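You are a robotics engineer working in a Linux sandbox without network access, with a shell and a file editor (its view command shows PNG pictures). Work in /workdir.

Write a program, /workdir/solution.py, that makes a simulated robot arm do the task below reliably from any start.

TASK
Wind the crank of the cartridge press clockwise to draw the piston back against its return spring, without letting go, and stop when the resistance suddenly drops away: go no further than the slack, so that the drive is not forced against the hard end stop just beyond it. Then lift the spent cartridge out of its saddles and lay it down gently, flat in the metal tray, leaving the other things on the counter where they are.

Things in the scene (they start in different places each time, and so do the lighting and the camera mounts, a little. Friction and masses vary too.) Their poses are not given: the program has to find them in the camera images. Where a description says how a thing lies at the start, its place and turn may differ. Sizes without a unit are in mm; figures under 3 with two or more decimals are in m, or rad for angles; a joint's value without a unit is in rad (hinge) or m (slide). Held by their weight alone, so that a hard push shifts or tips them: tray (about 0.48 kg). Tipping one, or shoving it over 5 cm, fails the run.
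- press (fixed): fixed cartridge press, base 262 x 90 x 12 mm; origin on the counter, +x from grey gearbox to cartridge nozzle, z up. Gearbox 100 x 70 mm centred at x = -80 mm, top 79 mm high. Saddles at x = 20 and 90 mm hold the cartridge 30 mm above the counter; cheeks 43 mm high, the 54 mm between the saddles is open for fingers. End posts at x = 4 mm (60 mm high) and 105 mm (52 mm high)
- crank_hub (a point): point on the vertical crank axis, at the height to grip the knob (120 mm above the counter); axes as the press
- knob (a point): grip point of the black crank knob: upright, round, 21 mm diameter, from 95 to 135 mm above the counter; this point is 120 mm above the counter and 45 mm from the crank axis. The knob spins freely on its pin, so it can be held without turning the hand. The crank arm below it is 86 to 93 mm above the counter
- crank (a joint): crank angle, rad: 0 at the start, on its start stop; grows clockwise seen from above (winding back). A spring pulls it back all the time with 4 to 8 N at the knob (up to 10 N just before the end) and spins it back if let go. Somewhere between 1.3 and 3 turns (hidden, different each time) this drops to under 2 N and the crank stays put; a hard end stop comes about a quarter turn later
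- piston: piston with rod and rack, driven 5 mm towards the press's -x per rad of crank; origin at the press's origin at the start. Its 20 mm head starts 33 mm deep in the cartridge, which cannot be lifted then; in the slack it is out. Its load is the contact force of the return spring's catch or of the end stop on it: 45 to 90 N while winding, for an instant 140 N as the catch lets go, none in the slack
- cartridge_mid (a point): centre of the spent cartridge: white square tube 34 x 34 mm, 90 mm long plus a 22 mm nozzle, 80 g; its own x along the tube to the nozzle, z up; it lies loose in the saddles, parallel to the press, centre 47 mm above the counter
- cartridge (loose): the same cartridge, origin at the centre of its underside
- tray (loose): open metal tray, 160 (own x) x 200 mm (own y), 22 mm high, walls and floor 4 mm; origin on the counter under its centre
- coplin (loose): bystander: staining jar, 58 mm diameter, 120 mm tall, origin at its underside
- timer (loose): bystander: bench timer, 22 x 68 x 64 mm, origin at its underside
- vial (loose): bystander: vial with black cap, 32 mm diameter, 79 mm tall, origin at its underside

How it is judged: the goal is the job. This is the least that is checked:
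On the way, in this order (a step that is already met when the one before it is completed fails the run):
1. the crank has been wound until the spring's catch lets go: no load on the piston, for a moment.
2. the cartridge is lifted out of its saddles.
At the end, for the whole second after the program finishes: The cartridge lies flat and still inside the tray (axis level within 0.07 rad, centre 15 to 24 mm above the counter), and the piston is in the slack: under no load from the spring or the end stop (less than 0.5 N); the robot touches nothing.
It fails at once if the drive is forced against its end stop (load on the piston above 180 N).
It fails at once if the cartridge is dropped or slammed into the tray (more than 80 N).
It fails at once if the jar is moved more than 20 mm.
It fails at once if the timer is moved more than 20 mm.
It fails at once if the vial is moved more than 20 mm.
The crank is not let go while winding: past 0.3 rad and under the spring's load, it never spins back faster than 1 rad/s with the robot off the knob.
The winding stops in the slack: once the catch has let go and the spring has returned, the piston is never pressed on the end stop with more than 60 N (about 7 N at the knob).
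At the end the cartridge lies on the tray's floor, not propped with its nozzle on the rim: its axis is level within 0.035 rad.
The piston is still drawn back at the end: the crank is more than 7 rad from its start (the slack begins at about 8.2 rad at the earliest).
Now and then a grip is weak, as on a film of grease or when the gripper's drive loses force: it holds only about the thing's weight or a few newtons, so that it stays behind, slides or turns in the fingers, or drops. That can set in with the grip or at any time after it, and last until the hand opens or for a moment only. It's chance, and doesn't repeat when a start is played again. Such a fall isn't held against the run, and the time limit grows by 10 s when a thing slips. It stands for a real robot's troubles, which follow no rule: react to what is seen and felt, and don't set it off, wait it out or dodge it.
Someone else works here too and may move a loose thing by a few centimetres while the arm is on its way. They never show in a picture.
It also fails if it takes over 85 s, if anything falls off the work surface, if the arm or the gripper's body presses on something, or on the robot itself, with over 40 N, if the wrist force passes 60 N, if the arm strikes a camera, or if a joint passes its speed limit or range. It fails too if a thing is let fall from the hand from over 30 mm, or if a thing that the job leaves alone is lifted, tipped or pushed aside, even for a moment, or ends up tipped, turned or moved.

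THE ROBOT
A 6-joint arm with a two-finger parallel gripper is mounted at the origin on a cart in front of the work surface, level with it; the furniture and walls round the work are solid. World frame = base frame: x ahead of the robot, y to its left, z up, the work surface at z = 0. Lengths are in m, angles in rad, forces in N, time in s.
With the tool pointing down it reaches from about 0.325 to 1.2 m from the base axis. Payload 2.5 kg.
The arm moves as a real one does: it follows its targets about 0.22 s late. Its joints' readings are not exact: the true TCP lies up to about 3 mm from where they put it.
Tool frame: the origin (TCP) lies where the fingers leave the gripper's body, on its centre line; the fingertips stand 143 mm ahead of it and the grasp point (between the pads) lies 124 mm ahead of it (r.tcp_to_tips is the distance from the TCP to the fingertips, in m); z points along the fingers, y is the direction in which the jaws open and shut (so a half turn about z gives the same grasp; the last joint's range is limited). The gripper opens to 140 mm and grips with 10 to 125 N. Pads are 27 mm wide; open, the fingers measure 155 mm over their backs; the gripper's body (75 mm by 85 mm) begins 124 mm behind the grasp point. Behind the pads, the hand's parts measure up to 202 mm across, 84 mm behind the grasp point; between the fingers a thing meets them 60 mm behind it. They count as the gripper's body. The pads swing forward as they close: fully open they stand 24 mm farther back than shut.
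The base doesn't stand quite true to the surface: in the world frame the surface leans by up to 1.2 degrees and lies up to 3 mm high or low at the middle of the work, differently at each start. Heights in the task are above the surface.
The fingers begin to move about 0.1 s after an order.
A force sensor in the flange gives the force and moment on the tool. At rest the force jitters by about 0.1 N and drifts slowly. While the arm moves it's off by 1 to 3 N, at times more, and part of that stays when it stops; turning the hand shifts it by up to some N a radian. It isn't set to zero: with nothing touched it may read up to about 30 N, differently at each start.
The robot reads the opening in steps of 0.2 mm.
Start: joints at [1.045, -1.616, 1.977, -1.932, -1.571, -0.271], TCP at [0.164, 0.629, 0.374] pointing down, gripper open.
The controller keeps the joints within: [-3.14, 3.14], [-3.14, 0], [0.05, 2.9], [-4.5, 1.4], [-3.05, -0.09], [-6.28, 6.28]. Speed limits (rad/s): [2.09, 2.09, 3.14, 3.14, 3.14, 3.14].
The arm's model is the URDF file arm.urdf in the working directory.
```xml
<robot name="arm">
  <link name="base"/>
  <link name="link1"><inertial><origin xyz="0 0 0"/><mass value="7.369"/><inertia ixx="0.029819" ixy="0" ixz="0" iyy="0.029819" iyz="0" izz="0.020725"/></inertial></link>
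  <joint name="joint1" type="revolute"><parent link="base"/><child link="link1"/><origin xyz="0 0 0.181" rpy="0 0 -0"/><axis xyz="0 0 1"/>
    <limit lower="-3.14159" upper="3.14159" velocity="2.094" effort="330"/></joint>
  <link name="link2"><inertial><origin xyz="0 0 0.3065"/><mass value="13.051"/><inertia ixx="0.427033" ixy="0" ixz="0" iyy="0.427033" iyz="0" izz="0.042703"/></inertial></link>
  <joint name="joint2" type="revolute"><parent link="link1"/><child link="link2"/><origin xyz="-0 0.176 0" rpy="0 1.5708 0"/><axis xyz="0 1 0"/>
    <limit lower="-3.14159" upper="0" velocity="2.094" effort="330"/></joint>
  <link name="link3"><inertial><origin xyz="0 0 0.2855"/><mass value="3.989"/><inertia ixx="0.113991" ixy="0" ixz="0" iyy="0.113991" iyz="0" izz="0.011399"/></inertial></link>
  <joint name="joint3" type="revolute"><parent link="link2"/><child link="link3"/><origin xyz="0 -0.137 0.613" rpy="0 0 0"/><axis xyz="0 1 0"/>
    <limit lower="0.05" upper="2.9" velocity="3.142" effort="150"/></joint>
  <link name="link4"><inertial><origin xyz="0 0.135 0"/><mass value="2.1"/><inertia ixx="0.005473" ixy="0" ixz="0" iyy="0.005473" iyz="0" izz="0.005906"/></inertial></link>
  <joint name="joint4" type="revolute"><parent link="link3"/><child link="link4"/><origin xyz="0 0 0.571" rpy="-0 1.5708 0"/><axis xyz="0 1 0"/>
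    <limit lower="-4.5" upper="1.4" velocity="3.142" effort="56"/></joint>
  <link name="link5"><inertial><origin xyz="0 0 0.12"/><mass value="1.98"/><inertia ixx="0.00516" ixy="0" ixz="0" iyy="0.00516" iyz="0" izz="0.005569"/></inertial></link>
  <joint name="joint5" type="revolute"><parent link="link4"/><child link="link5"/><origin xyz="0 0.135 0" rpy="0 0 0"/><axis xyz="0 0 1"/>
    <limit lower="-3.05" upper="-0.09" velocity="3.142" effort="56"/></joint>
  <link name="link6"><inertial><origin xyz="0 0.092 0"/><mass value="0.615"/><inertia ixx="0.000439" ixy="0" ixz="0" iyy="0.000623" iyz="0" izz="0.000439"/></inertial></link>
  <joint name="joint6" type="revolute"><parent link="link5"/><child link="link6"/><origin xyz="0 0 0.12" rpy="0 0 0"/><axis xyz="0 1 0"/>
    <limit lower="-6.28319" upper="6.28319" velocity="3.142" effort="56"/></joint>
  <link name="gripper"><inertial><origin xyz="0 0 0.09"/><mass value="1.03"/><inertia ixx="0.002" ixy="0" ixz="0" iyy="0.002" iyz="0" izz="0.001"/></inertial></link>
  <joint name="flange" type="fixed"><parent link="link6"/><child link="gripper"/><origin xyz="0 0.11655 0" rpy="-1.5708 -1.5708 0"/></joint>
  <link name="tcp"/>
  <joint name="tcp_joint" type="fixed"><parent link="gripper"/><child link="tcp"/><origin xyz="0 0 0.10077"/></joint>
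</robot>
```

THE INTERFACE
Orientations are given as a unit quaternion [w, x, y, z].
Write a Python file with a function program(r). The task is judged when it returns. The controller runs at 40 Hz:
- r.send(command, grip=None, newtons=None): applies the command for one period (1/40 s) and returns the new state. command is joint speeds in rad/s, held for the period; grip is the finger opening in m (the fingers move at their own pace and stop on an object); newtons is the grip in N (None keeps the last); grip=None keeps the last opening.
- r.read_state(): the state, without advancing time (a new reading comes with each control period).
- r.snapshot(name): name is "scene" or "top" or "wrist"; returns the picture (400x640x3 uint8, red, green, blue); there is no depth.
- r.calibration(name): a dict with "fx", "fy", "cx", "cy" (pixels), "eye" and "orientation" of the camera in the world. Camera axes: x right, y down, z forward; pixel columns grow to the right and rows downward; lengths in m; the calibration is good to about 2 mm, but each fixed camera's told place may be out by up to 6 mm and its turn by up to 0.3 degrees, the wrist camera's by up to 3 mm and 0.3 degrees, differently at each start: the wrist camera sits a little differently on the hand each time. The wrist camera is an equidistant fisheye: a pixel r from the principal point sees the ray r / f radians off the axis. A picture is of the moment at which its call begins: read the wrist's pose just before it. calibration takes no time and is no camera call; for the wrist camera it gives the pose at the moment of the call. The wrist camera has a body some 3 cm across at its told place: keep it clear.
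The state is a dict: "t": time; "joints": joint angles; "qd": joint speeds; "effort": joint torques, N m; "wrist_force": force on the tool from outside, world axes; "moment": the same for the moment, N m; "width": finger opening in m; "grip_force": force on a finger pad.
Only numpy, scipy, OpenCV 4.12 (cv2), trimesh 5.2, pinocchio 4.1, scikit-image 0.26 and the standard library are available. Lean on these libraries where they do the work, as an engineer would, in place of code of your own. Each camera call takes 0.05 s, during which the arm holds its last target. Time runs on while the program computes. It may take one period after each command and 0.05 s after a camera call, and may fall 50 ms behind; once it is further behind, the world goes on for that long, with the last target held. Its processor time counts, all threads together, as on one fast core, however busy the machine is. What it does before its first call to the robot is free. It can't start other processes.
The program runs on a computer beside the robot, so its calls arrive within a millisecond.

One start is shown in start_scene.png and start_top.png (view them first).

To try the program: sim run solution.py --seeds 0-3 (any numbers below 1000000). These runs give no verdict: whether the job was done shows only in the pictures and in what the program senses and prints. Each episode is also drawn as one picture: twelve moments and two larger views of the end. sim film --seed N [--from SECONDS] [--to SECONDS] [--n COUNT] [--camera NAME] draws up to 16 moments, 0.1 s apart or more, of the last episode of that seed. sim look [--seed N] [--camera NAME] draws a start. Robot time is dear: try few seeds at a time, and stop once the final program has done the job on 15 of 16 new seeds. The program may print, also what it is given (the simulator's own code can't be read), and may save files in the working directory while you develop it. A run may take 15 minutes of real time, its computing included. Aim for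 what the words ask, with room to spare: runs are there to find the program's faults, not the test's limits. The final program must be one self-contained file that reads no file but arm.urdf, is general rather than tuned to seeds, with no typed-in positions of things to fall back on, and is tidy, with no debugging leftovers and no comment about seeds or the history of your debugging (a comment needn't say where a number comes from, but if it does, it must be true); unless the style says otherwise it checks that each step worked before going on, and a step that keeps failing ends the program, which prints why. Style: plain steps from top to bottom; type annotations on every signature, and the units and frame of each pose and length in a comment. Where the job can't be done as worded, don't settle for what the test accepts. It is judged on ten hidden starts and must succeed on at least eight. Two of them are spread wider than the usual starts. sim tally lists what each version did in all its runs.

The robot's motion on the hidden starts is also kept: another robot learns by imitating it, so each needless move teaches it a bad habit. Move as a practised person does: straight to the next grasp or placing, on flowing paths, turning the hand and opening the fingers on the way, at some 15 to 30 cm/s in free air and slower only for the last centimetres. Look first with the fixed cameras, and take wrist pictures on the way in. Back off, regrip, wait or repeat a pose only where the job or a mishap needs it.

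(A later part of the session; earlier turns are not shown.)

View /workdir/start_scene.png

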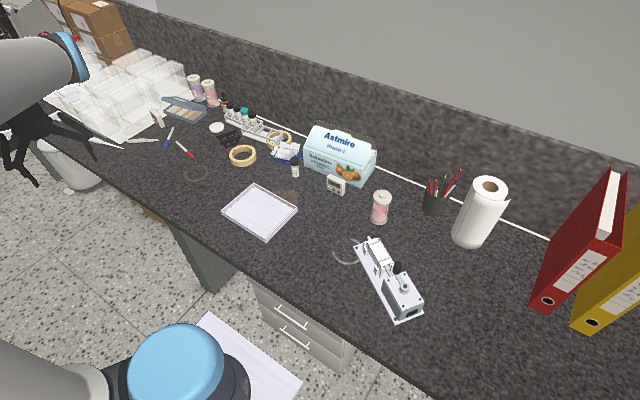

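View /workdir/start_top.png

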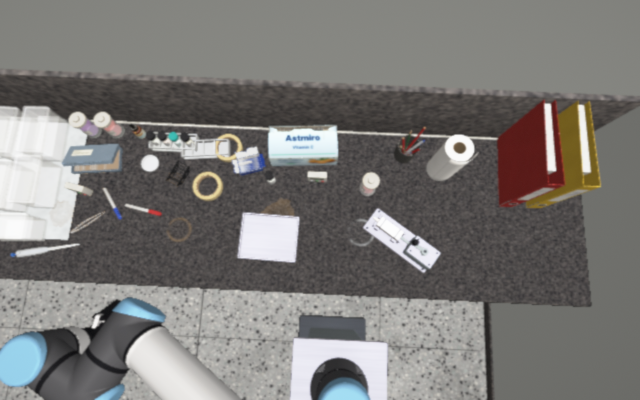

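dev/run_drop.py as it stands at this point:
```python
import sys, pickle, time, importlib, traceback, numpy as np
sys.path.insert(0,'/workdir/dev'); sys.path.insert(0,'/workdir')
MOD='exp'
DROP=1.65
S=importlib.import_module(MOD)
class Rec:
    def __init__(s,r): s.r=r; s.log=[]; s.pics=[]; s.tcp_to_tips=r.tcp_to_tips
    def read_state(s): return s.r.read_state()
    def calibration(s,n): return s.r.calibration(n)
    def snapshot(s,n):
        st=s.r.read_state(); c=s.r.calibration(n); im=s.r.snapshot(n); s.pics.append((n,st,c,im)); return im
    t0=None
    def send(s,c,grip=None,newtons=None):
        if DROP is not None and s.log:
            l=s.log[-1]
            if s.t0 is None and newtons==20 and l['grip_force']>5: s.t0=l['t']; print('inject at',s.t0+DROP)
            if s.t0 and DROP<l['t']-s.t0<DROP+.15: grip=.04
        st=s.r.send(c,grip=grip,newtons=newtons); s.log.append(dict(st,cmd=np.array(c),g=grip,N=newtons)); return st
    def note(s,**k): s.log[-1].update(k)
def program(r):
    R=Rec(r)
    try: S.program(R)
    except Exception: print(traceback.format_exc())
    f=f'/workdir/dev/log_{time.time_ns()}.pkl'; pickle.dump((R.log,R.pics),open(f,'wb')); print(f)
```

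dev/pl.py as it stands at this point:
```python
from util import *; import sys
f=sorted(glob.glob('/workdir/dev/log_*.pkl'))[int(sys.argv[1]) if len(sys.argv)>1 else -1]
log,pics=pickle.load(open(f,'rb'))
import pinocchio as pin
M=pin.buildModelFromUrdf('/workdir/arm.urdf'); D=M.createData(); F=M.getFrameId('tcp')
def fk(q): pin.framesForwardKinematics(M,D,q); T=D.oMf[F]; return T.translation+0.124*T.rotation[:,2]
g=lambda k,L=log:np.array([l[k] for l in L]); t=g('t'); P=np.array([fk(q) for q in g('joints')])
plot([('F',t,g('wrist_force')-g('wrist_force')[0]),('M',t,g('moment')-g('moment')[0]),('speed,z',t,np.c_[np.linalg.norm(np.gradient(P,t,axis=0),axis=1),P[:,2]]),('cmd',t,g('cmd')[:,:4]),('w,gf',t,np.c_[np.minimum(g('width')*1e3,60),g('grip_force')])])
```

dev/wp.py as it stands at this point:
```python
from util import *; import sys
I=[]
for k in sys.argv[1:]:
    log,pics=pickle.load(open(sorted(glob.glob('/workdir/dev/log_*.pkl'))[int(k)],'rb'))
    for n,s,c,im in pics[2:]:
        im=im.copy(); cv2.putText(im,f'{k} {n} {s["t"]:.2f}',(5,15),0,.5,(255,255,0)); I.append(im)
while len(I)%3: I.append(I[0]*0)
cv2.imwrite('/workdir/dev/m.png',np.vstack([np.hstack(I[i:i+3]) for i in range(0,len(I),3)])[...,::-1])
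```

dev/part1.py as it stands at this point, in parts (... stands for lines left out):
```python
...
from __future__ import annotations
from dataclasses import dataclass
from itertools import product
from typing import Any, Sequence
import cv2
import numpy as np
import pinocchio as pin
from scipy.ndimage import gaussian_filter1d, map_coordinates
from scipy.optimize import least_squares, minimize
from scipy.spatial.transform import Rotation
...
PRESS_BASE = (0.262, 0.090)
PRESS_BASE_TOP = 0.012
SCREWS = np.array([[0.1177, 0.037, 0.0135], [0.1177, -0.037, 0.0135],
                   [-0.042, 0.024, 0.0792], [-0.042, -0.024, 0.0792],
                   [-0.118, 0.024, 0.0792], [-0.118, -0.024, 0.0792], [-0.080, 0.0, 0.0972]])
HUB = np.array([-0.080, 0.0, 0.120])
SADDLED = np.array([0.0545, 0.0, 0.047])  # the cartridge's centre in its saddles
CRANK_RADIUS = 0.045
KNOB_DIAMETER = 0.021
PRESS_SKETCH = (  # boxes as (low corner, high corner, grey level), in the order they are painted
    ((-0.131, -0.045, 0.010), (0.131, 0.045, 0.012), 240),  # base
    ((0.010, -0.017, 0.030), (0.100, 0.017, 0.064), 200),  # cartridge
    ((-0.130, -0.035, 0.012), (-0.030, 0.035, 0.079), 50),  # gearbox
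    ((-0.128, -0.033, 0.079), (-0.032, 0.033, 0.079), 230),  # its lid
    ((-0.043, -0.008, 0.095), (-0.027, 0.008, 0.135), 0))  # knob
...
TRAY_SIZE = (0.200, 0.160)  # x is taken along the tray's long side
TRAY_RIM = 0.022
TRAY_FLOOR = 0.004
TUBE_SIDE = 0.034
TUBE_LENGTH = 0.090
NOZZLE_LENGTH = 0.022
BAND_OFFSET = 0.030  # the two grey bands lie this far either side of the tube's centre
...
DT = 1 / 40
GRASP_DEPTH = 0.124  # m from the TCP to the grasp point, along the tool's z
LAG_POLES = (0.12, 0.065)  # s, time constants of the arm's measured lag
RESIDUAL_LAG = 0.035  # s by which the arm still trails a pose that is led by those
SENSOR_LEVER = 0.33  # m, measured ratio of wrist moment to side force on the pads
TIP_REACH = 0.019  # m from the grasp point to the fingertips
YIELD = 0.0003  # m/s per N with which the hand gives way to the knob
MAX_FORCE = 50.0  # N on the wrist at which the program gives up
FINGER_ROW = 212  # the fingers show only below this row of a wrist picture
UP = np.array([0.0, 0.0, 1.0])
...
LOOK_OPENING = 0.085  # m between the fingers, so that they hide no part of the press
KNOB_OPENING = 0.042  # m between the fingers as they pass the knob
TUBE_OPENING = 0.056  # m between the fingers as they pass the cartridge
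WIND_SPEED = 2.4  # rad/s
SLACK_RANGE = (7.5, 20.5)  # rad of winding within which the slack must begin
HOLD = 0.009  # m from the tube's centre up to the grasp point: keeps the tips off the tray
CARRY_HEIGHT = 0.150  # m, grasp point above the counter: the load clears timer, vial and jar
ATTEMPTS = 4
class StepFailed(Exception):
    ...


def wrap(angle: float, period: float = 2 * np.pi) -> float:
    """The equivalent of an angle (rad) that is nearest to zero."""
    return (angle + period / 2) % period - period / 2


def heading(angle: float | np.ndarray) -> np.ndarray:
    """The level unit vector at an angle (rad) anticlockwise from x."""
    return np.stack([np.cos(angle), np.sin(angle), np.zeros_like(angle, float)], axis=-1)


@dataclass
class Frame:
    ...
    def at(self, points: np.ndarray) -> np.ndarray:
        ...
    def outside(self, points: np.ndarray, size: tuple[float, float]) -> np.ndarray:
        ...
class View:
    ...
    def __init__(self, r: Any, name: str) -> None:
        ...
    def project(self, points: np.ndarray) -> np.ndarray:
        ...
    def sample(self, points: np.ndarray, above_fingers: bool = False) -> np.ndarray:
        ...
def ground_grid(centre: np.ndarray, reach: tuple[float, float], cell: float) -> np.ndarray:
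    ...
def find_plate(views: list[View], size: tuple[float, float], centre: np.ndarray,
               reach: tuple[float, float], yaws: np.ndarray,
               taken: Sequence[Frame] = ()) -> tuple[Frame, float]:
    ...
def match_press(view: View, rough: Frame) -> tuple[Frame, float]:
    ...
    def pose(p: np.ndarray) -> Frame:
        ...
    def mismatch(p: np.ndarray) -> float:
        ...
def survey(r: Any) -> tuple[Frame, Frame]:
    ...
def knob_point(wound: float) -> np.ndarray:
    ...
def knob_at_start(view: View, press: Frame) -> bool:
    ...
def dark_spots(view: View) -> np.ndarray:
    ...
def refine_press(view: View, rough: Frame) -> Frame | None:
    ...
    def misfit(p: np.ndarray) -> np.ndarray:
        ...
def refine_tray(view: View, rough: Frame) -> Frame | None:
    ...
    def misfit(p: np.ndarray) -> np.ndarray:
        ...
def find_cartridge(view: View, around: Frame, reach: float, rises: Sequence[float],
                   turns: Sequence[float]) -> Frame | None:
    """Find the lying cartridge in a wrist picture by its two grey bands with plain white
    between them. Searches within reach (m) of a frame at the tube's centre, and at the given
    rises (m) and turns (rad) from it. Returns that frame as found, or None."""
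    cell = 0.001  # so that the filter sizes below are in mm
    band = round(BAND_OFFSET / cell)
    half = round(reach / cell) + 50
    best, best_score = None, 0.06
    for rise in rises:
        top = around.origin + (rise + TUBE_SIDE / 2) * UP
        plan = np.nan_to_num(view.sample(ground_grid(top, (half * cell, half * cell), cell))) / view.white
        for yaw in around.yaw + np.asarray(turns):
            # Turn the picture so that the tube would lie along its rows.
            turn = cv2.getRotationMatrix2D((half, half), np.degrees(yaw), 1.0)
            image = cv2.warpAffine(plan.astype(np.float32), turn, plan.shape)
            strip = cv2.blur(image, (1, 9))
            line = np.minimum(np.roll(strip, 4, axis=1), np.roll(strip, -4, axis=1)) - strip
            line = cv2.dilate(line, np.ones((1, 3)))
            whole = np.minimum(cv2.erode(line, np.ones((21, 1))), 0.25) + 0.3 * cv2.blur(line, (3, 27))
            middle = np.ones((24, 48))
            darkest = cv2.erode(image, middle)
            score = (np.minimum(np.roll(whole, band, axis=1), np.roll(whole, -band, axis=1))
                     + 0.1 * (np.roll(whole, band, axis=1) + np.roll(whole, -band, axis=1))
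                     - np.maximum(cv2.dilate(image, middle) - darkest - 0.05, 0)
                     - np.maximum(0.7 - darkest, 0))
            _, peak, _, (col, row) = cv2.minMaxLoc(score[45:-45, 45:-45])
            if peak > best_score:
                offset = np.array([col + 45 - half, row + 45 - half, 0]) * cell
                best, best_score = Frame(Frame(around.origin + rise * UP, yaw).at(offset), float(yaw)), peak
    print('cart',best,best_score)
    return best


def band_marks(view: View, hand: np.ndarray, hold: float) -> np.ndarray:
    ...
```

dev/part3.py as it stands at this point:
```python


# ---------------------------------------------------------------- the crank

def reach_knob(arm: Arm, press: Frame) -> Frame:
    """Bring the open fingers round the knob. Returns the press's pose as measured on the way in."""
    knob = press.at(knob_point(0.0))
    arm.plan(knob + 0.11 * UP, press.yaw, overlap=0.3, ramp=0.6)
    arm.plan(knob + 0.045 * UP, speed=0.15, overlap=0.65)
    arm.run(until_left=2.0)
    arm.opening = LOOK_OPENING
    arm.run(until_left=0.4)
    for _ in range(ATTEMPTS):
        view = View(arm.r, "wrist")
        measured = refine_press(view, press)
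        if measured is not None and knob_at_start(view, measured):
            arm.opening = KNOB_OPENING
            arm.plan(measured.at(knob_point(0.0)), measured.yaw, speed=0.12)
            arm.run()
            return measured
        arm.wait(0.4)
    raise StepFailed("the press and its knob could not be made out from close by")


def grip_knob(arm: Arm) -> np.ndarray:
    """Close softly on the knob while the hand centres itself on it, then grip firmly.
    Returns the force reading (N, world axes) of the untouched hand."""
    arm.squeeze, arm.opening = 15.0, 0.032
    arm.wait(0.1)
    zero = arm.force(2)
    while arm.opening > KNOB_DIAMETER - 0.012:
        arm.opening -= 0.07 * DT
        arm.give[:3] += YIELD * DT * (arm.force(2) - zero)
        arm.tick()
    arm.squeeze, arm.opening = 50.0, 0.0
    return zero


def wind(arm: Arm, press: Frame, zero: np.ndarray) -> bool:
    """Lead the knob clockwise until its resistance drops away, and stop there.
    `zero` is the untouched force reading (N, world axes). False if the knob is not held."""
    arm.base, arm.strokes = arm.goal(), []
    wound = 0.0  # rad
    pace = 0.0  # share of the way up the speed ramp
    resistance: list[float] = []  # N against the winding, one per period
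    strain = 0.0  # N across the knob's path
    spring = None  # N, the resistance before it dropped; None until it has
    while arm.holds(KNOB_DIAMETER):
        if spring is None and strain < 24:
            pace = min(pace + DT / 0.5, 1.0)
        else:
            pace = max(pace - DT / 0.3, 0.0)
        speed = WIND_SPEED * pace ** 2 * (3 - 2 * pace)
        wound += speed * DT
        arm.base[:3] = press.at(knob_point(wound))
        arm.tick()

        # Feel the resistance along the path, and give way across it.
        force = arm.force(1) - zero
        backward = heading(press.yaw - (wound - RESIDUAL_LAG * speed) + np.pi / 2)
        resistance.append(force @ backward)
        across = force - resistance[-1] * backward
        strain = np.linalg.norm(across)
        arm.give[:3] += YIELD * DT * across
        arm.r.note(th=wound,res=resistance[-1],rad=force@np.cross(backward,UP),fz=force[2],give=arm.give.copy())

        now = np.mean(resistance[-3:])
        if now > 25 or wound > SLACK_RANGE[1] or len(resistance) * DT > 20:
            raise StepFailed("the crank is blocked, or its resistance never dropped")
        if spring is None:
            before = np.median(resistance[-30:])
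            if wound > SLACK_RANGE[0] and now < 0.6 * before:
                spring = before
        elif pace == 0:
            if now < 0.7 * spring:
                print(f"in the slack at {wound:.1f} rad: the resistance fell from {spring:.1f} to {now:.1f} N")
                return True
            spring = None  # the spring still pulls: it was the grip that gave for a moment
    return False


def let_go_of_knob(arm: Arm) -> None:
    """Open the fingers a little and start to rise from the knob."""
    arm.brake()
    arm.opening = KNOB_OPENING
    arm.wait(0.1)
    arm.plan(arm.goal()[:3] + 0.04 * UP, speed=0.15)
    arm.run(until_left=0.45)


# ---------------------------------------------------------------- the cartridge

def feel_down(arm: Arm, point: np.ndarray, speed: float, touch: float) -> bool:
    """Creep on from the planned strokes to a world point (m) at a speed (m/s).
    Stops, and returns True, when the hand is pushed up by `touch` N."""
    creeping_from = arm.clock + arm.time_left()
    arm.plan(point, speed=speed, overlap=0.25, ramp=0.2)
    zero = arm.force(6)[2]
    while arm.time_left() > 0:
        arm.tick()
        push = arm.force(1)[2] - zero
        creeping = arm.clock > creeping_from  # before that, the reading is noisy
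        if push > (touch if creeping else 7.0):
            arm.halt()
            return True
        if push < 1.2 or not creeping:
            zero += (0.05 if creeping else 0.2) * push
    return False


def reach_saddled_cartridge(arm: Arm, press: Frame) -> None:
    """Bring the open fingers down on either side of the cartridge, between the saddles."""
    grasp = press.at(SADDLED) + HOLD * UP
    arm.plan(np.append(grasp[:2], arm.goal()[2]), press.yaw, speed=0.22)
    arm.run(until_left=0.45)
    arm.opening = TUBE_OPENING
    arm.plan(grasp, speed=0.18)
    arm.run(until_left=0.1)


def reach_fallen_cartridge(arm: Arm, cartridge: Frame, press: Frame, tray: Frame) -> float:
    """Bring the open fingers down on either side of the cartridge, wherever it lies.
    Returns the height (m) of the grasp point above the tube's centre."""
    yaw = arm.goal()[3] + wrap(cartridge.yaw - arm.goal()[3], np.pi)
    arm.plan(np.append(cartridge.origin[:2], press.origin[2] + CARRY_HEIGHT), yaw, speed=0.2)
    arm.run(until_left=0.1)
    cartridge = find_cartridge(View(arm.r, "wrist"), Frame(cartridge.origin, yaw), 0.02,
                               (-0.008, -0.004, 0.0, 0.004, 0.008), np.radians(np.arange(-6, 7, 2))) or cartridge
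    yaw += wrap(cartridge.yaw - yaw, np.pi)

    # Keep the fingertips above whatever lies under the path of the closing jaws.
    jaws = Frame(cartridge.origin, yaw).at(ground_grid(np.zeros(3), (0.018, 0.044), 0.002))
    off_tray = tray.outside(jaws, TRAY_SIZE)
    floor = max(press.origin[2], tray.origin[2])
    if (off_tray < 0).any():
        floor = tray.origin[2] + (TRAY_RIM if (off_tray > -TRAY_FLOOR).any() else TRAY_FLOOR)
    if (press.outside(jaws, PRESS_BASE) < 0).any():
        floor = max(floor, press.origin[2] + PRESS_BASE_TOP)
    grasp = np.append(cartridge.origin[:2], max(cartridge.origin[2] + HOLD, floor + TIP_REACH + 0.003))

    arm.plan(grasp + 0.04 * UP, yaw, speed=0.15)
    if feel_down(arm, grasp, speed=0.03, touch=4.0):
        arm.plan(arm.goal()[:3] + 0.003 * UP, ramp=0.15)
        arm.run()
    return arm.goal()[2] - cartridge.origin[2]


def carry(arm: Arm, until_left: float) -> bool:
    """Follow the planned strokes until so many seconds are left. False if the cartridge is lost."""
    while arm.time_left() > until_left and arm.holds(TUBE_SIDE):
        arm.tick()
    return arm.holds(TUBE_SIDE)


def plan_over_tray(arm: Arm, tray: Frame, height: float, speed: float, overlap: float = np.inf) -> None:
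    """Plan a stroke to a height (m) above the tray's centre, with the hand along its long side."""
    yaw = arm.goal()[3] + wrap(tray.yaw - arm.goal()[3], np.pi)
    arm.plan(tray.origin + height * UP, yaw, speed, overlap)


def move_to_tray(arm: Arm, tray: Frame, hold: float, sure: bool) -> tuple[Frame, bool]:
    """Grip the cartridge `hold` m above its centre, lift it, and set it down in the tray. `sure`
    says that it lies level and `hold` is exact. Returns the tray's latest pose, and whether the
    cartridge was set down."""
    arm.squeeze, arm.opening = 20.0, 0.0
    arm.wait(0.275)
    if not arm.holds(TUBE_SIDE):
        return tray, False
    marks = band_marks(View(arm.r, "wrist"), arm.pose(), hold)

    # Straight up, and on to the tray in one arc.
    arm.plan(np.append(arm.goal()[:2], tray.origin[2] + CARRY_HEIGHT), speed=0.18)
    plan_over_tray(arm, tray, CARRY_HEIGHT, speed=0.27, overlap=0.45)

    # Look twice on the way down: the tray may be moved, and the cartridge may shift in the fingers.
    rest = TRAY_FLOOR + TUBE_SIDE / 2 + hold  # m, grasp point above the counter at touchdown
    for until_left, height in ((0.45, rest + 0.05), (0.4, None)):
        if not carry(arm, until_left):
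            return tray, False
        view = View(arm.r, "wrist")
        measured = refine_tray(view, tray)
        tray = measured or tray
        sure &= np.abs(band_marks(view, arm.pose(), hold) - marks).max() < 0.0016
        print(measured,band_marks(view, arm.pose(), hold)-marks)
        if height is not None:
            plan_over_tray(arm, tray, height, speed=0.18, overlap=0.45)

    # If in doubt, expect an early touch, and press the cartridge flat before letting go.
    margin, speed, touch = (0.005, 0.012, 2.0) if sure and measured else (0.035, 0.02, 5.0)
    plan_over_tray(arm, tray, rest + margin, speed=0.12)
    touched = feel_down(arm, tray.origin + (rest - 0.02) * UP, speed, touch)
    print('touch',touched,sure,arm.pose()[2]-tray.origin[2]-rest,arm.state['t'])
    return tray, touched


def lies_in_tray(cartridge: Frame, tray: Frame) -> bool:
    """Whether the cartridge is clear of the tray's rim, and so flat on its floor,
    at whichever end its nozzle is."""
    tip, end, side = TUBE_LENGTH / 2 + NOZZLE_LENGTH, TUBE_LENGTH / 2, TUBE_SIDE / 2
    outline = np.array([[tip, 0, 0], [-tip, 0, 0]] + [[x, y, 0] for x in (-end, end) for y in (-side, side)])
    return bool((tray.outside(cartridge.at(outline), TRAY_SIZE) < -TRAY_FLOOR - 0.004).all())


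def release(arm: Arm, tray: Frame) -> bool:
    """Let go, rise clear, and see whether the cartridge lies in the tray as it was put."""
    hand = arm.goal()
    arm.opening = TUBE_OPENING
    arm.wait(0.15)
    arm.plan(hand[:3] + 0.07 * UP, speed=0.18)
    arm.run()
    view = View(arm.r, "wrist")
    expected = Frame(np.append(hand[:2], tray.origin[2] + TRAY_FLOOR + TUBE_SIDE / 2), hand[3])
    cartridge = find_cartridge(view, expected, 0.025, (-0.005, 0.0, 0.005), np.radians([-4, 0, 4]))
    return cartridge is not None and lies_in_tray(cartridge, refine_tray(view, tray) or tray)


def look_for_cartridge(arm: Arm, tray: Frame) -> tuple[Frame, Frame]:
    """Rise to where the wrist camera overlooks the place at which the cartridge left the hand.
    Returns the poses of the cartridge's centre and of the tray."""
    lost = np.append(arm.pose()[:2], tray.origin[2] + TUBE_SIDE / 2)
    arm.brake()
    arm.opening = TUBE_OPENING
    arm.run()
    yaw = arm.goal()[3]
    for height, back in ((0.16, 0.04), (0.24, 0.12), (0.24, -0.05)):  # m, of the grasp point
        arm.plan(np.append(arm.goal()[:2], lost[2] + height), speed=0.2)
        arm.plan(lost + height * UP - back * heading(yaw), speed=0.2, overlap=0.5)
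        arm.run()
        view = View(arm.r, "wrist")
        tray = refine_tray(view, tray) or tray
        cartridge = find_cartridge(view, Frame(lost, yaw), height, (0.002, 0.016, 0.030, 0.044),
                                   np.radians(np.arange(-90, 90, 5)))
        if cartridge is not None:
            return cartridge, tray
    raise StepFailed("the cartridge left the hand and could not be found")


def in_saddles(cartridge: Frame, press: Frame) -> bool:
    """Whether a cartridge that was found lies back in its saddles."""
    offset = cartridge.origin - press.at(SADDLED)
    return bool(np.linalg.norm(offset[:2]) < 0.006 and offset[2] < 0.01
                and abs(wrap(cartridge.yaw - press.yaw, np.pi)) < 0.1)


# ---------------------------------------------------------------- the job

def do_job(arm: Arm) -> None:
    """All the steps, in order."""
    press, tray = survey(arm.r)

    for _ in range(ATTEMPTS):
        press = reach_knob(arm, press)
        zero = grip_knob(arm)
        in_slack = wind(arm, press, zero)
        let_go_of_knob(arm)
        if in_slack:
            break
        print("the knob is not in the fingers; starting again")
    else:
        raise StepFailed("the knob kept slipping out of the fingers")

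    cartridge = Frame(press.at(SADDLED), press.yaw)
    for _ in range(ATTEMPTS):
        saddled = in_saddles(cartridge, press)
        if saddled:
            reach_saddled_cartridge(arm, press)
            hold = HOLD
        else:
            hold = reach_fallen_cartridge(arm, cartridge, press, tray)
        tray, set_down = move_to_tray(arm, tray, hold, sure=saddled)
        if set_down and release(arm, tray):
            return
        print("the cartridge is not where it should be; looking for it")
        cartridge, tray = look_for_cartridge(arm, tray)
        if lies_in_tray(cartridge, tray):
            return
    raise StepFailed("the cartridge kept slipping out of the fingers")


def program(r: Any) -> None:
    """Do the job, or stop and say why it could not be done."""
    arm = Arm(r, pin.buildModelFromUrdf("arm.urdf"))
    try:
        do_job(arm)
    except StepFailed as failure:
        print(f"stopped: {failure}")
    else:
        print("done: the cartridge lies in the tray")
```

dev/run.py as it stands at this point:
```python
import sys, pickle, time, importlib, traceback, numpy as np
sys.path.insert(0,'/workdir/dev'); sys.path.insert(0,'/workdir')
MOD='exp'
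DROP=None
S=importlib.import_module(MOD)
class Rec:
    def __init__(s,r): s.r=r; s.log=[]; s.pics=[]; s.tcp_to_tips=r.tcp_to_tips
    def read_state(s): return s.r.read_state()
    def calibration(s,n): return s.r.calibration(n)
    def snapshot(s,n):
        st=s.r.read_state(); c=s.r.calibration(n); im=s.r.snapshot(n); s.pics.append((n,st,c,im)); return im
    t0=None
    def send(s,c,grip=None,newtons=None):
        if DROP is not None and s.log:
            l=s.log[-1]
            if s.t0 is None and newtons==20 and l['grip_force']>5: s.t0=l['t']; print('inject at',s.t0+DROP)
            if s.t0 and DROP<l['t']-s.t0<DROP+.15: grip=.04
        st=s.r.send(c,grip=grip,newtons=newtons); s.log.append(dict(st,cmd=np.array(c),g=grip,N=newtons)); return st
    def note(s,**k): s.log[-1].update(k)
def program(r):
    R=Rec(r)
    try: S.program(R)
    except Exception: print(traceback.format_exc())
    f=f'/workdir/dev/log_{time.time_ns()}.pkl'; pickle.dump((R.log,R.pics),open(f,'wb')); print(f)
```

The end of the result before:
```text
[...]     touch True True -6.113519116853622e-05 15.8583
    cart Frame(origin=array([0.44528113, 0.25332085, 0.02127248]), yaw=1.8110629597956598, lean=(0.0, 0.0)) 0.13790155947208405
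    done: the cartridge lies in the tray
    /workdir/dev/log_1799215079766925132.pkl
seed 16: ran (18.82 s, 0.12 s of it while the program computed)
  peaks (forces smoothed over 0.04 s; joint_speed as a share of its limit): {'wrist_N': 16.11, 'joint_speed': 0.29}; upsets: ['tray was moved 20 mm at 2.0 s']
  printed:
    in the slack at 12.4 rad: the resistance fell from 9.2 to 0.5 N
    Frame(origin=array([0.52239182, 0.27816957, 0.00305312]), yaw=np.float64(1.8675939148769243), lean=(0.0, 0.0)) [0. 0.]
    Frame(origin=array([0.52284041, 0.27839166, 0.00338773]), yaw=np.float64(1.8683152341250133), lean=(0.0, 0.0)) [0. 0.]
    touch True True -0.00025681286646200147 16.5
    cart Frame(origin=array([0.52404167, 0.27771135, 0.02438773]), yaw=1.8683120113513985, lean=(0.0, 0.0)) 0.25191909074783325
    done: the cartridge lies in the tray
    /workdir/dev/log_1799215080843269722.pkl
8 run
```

```bash
cd /workdir/dev; python - <<'E'
import re
s=open('part1.py').read()+open('part2.py').read()+open('part3.py').read()
s=s.replace("    print('cart',best,best_score)\n","")
s=re.sub(r"        arm\.r\.note.*\n","",s)
s=s.replace('''touch: float) -> bool:
    """Creep on from the planned strokes to a world point (m) at a speed (m/s).
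    Stops, and returns True, when the hand is pushed up by `touch` N."""''','''touch: float, loaded: bool) -> bool:
    """Creep on from the planned strokes to a world point (m) at a speed (m/s). Stops, and returns
    True, when the hand is pushed up by `touch` N. A loaded hand also stops if it loses the cartridge."""''')
s=s.replace('''        arm.tick()
        push =''','''        arm.tick()
        if loaded and not arm.holds(TUBE_SIDE):
            arm.halt()
            break
        push =''')
s=s.replace("        if push < 1.2 or not creeping:\n","        if push < 1.2 or not creeping:  # follow the sensor's drift\n")
s=s.replace("speed=0.03, touch=4.0)","speed=0.03, touch=4.0, loaded=False)")
a=s.index("    # Look twice on the way down"); b=s.index("def lies_in_tray")
s=s[:a]+'''    if not carry(arm, until_left=0.45):
        return tray, False

    # The tray may have been moved: look before going down.
    tray = refine_tray(View(arm.r, "wrist"), tray) or tray
    rest = TRAY_FLOOR + TUBE_SIDE / 2 + hold  # m, grasp point above the counter at touchdown
    plan_over_tray(arm, tray, rest + 0.045, speed=0.18, overlap=0.45)
    if not carry(arm, until_left=0.35):
        return tray, False

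    # Look again from close by, and see whether the cartridge has shifted in the fingers.
    view = View(arm.r, "wrist")
    measured = refine_tray(view, tray)
    tray = measured or tray
    shifted = np.abs(band_marks(view, arm.pose(), hold) - marks).max() > 0.0016
    if shifted:
        print("the cartridge has shifted in the fingers; setting it down by feel")
    if sure and measured is not None and not shifted:
        margin, speed, touch = 0.006, 0.012, 2.0  # m, m/s, N
    else:
        margin, speed, touch = 0.035, 0.02, 5.0  # expects an early touch, and presses the tube flat
    plan_over_tray(arm, tray, rest + margin, speed=0.10)
    return tray, feel_down(arm, tray.origin + (rest - 0.02) * UP, speed, touch, loaded=True)


'''+s[b:]
s=s.replace("overlap=0.45)\n\n    if not carry","overlap=0.45)\n    if not carry")
s=s.replace("arm.squeeze, arm.opening = 20.0, 0.0","arm.squeeze, arm.opening = 16.0, 0.0")
s=s.replace("def heading(angle: float | np.ndarray)","def heading(angle: float | np.ndarray)")
open('../solution.py','w').write(s)
s=open('run.py').read().replace("MOD='exp'","MOD='solution'").replace("newtons==20 ","newtons==NEWT ").replace("DROP=None","DROP=None\nNEWT=16",1).replace("DROP+.15: grip=.04","DROP+.2: grip=.045")
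open('run.py','w').write(s)
E
cat > drop.sh <<'E'
cd /workdir; sed "s/^DROP=None/DROP=$2/; s/^NEWT=16/NEWT=${3:-16}/" dev/run.py > dev/run_drop.py; sim run dev/run_drop.py --seeds $1
E
sh drop.sh 17 3.5 50; sh drop.sh 12 2.15;  sh drop.sh 14 1.25; sh drop.sh 10 0.85; python pl.py -3;python wp.py -2 -1
```

View /workdir/dev/plot.png

View /workdir/dev/m.png

```text
seed 17: ran (26.77 s, 0.12 s of it while the program computed)
  peaks (forces smoothed over 0.04 s; joint_speed as a share of its limit): {'wrist_N': 16.25, 'joint_speed': 0.32}
  printed:
    inject at 8.3917
    the knob is not in the fingers; starting again
    in the slack at 16.4 rad: the resistance fell from 9.9 to 0.1 N
    done: the cartridge lies in the tray
    /workdir/dev/log_1799215144345350902.pkl
seed 17 drawn, picture: /workdir/pics/film_35_17.png
1 run
seed 12: ran (19.28 s, 0.56 s of it while the program computed)
  peaks (forces smoothed over 0.04 s; joint_speed as a share of its limit): {'wrist_N': 15.05, 'joint_speed': 0.36}
  printed:
    in the slack at 14.9 rad: the resistance fell from 9.5 to 0.6 N
    inject at 15.925
    the cartridge is not where it should be; looking for it
    done: the cartridge lies in the tray
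    /workdir/dev/log_1799215164502781210.pkl
seed 12 drawn, picture: /workdir/pics/film_36_12.png
1 run
seed 14: ran (16.81 s, 0.56 s of it while the program computed)
  peaks (forces smoothed over 0.04 s; joint_speed as a share of its limit): {'wrist_N': 15.72, 'joint_speed': 0.3}
  printed:
    in the slack at 12.0 rad: the resistance fell from 9.3 to -0.0 N
    inject at 13.45
    the cartridge is not where it should be; looking for it
    done: the cartridge lies in the tray
    /workdir/dev/log_1799215181983326563.pkl
seed 14 drawn, picture: /workdir/pics/film_37_14.png
1 run
seed 10: ran (26.52 s, 0.55 s of it while the program computed)
  peaks (forces smoothed over 0.04 s; joint_speed as a share of its limit): {'wrist_N': 16.18, 'joint_speed': 0.34}
  printed:
    in the slack at 13.6 rad: the resistance fell from 10.1 to 0.6 N
    inject at 14.2
    the cartridge is not where it should be; looking for it
    done: the cartridge lies in the tray
    /workdir/dev/log_1799215210399635688.pkl
seed 10 drawn, picture: /workdir/pics/film_38_10.png
1 run
```

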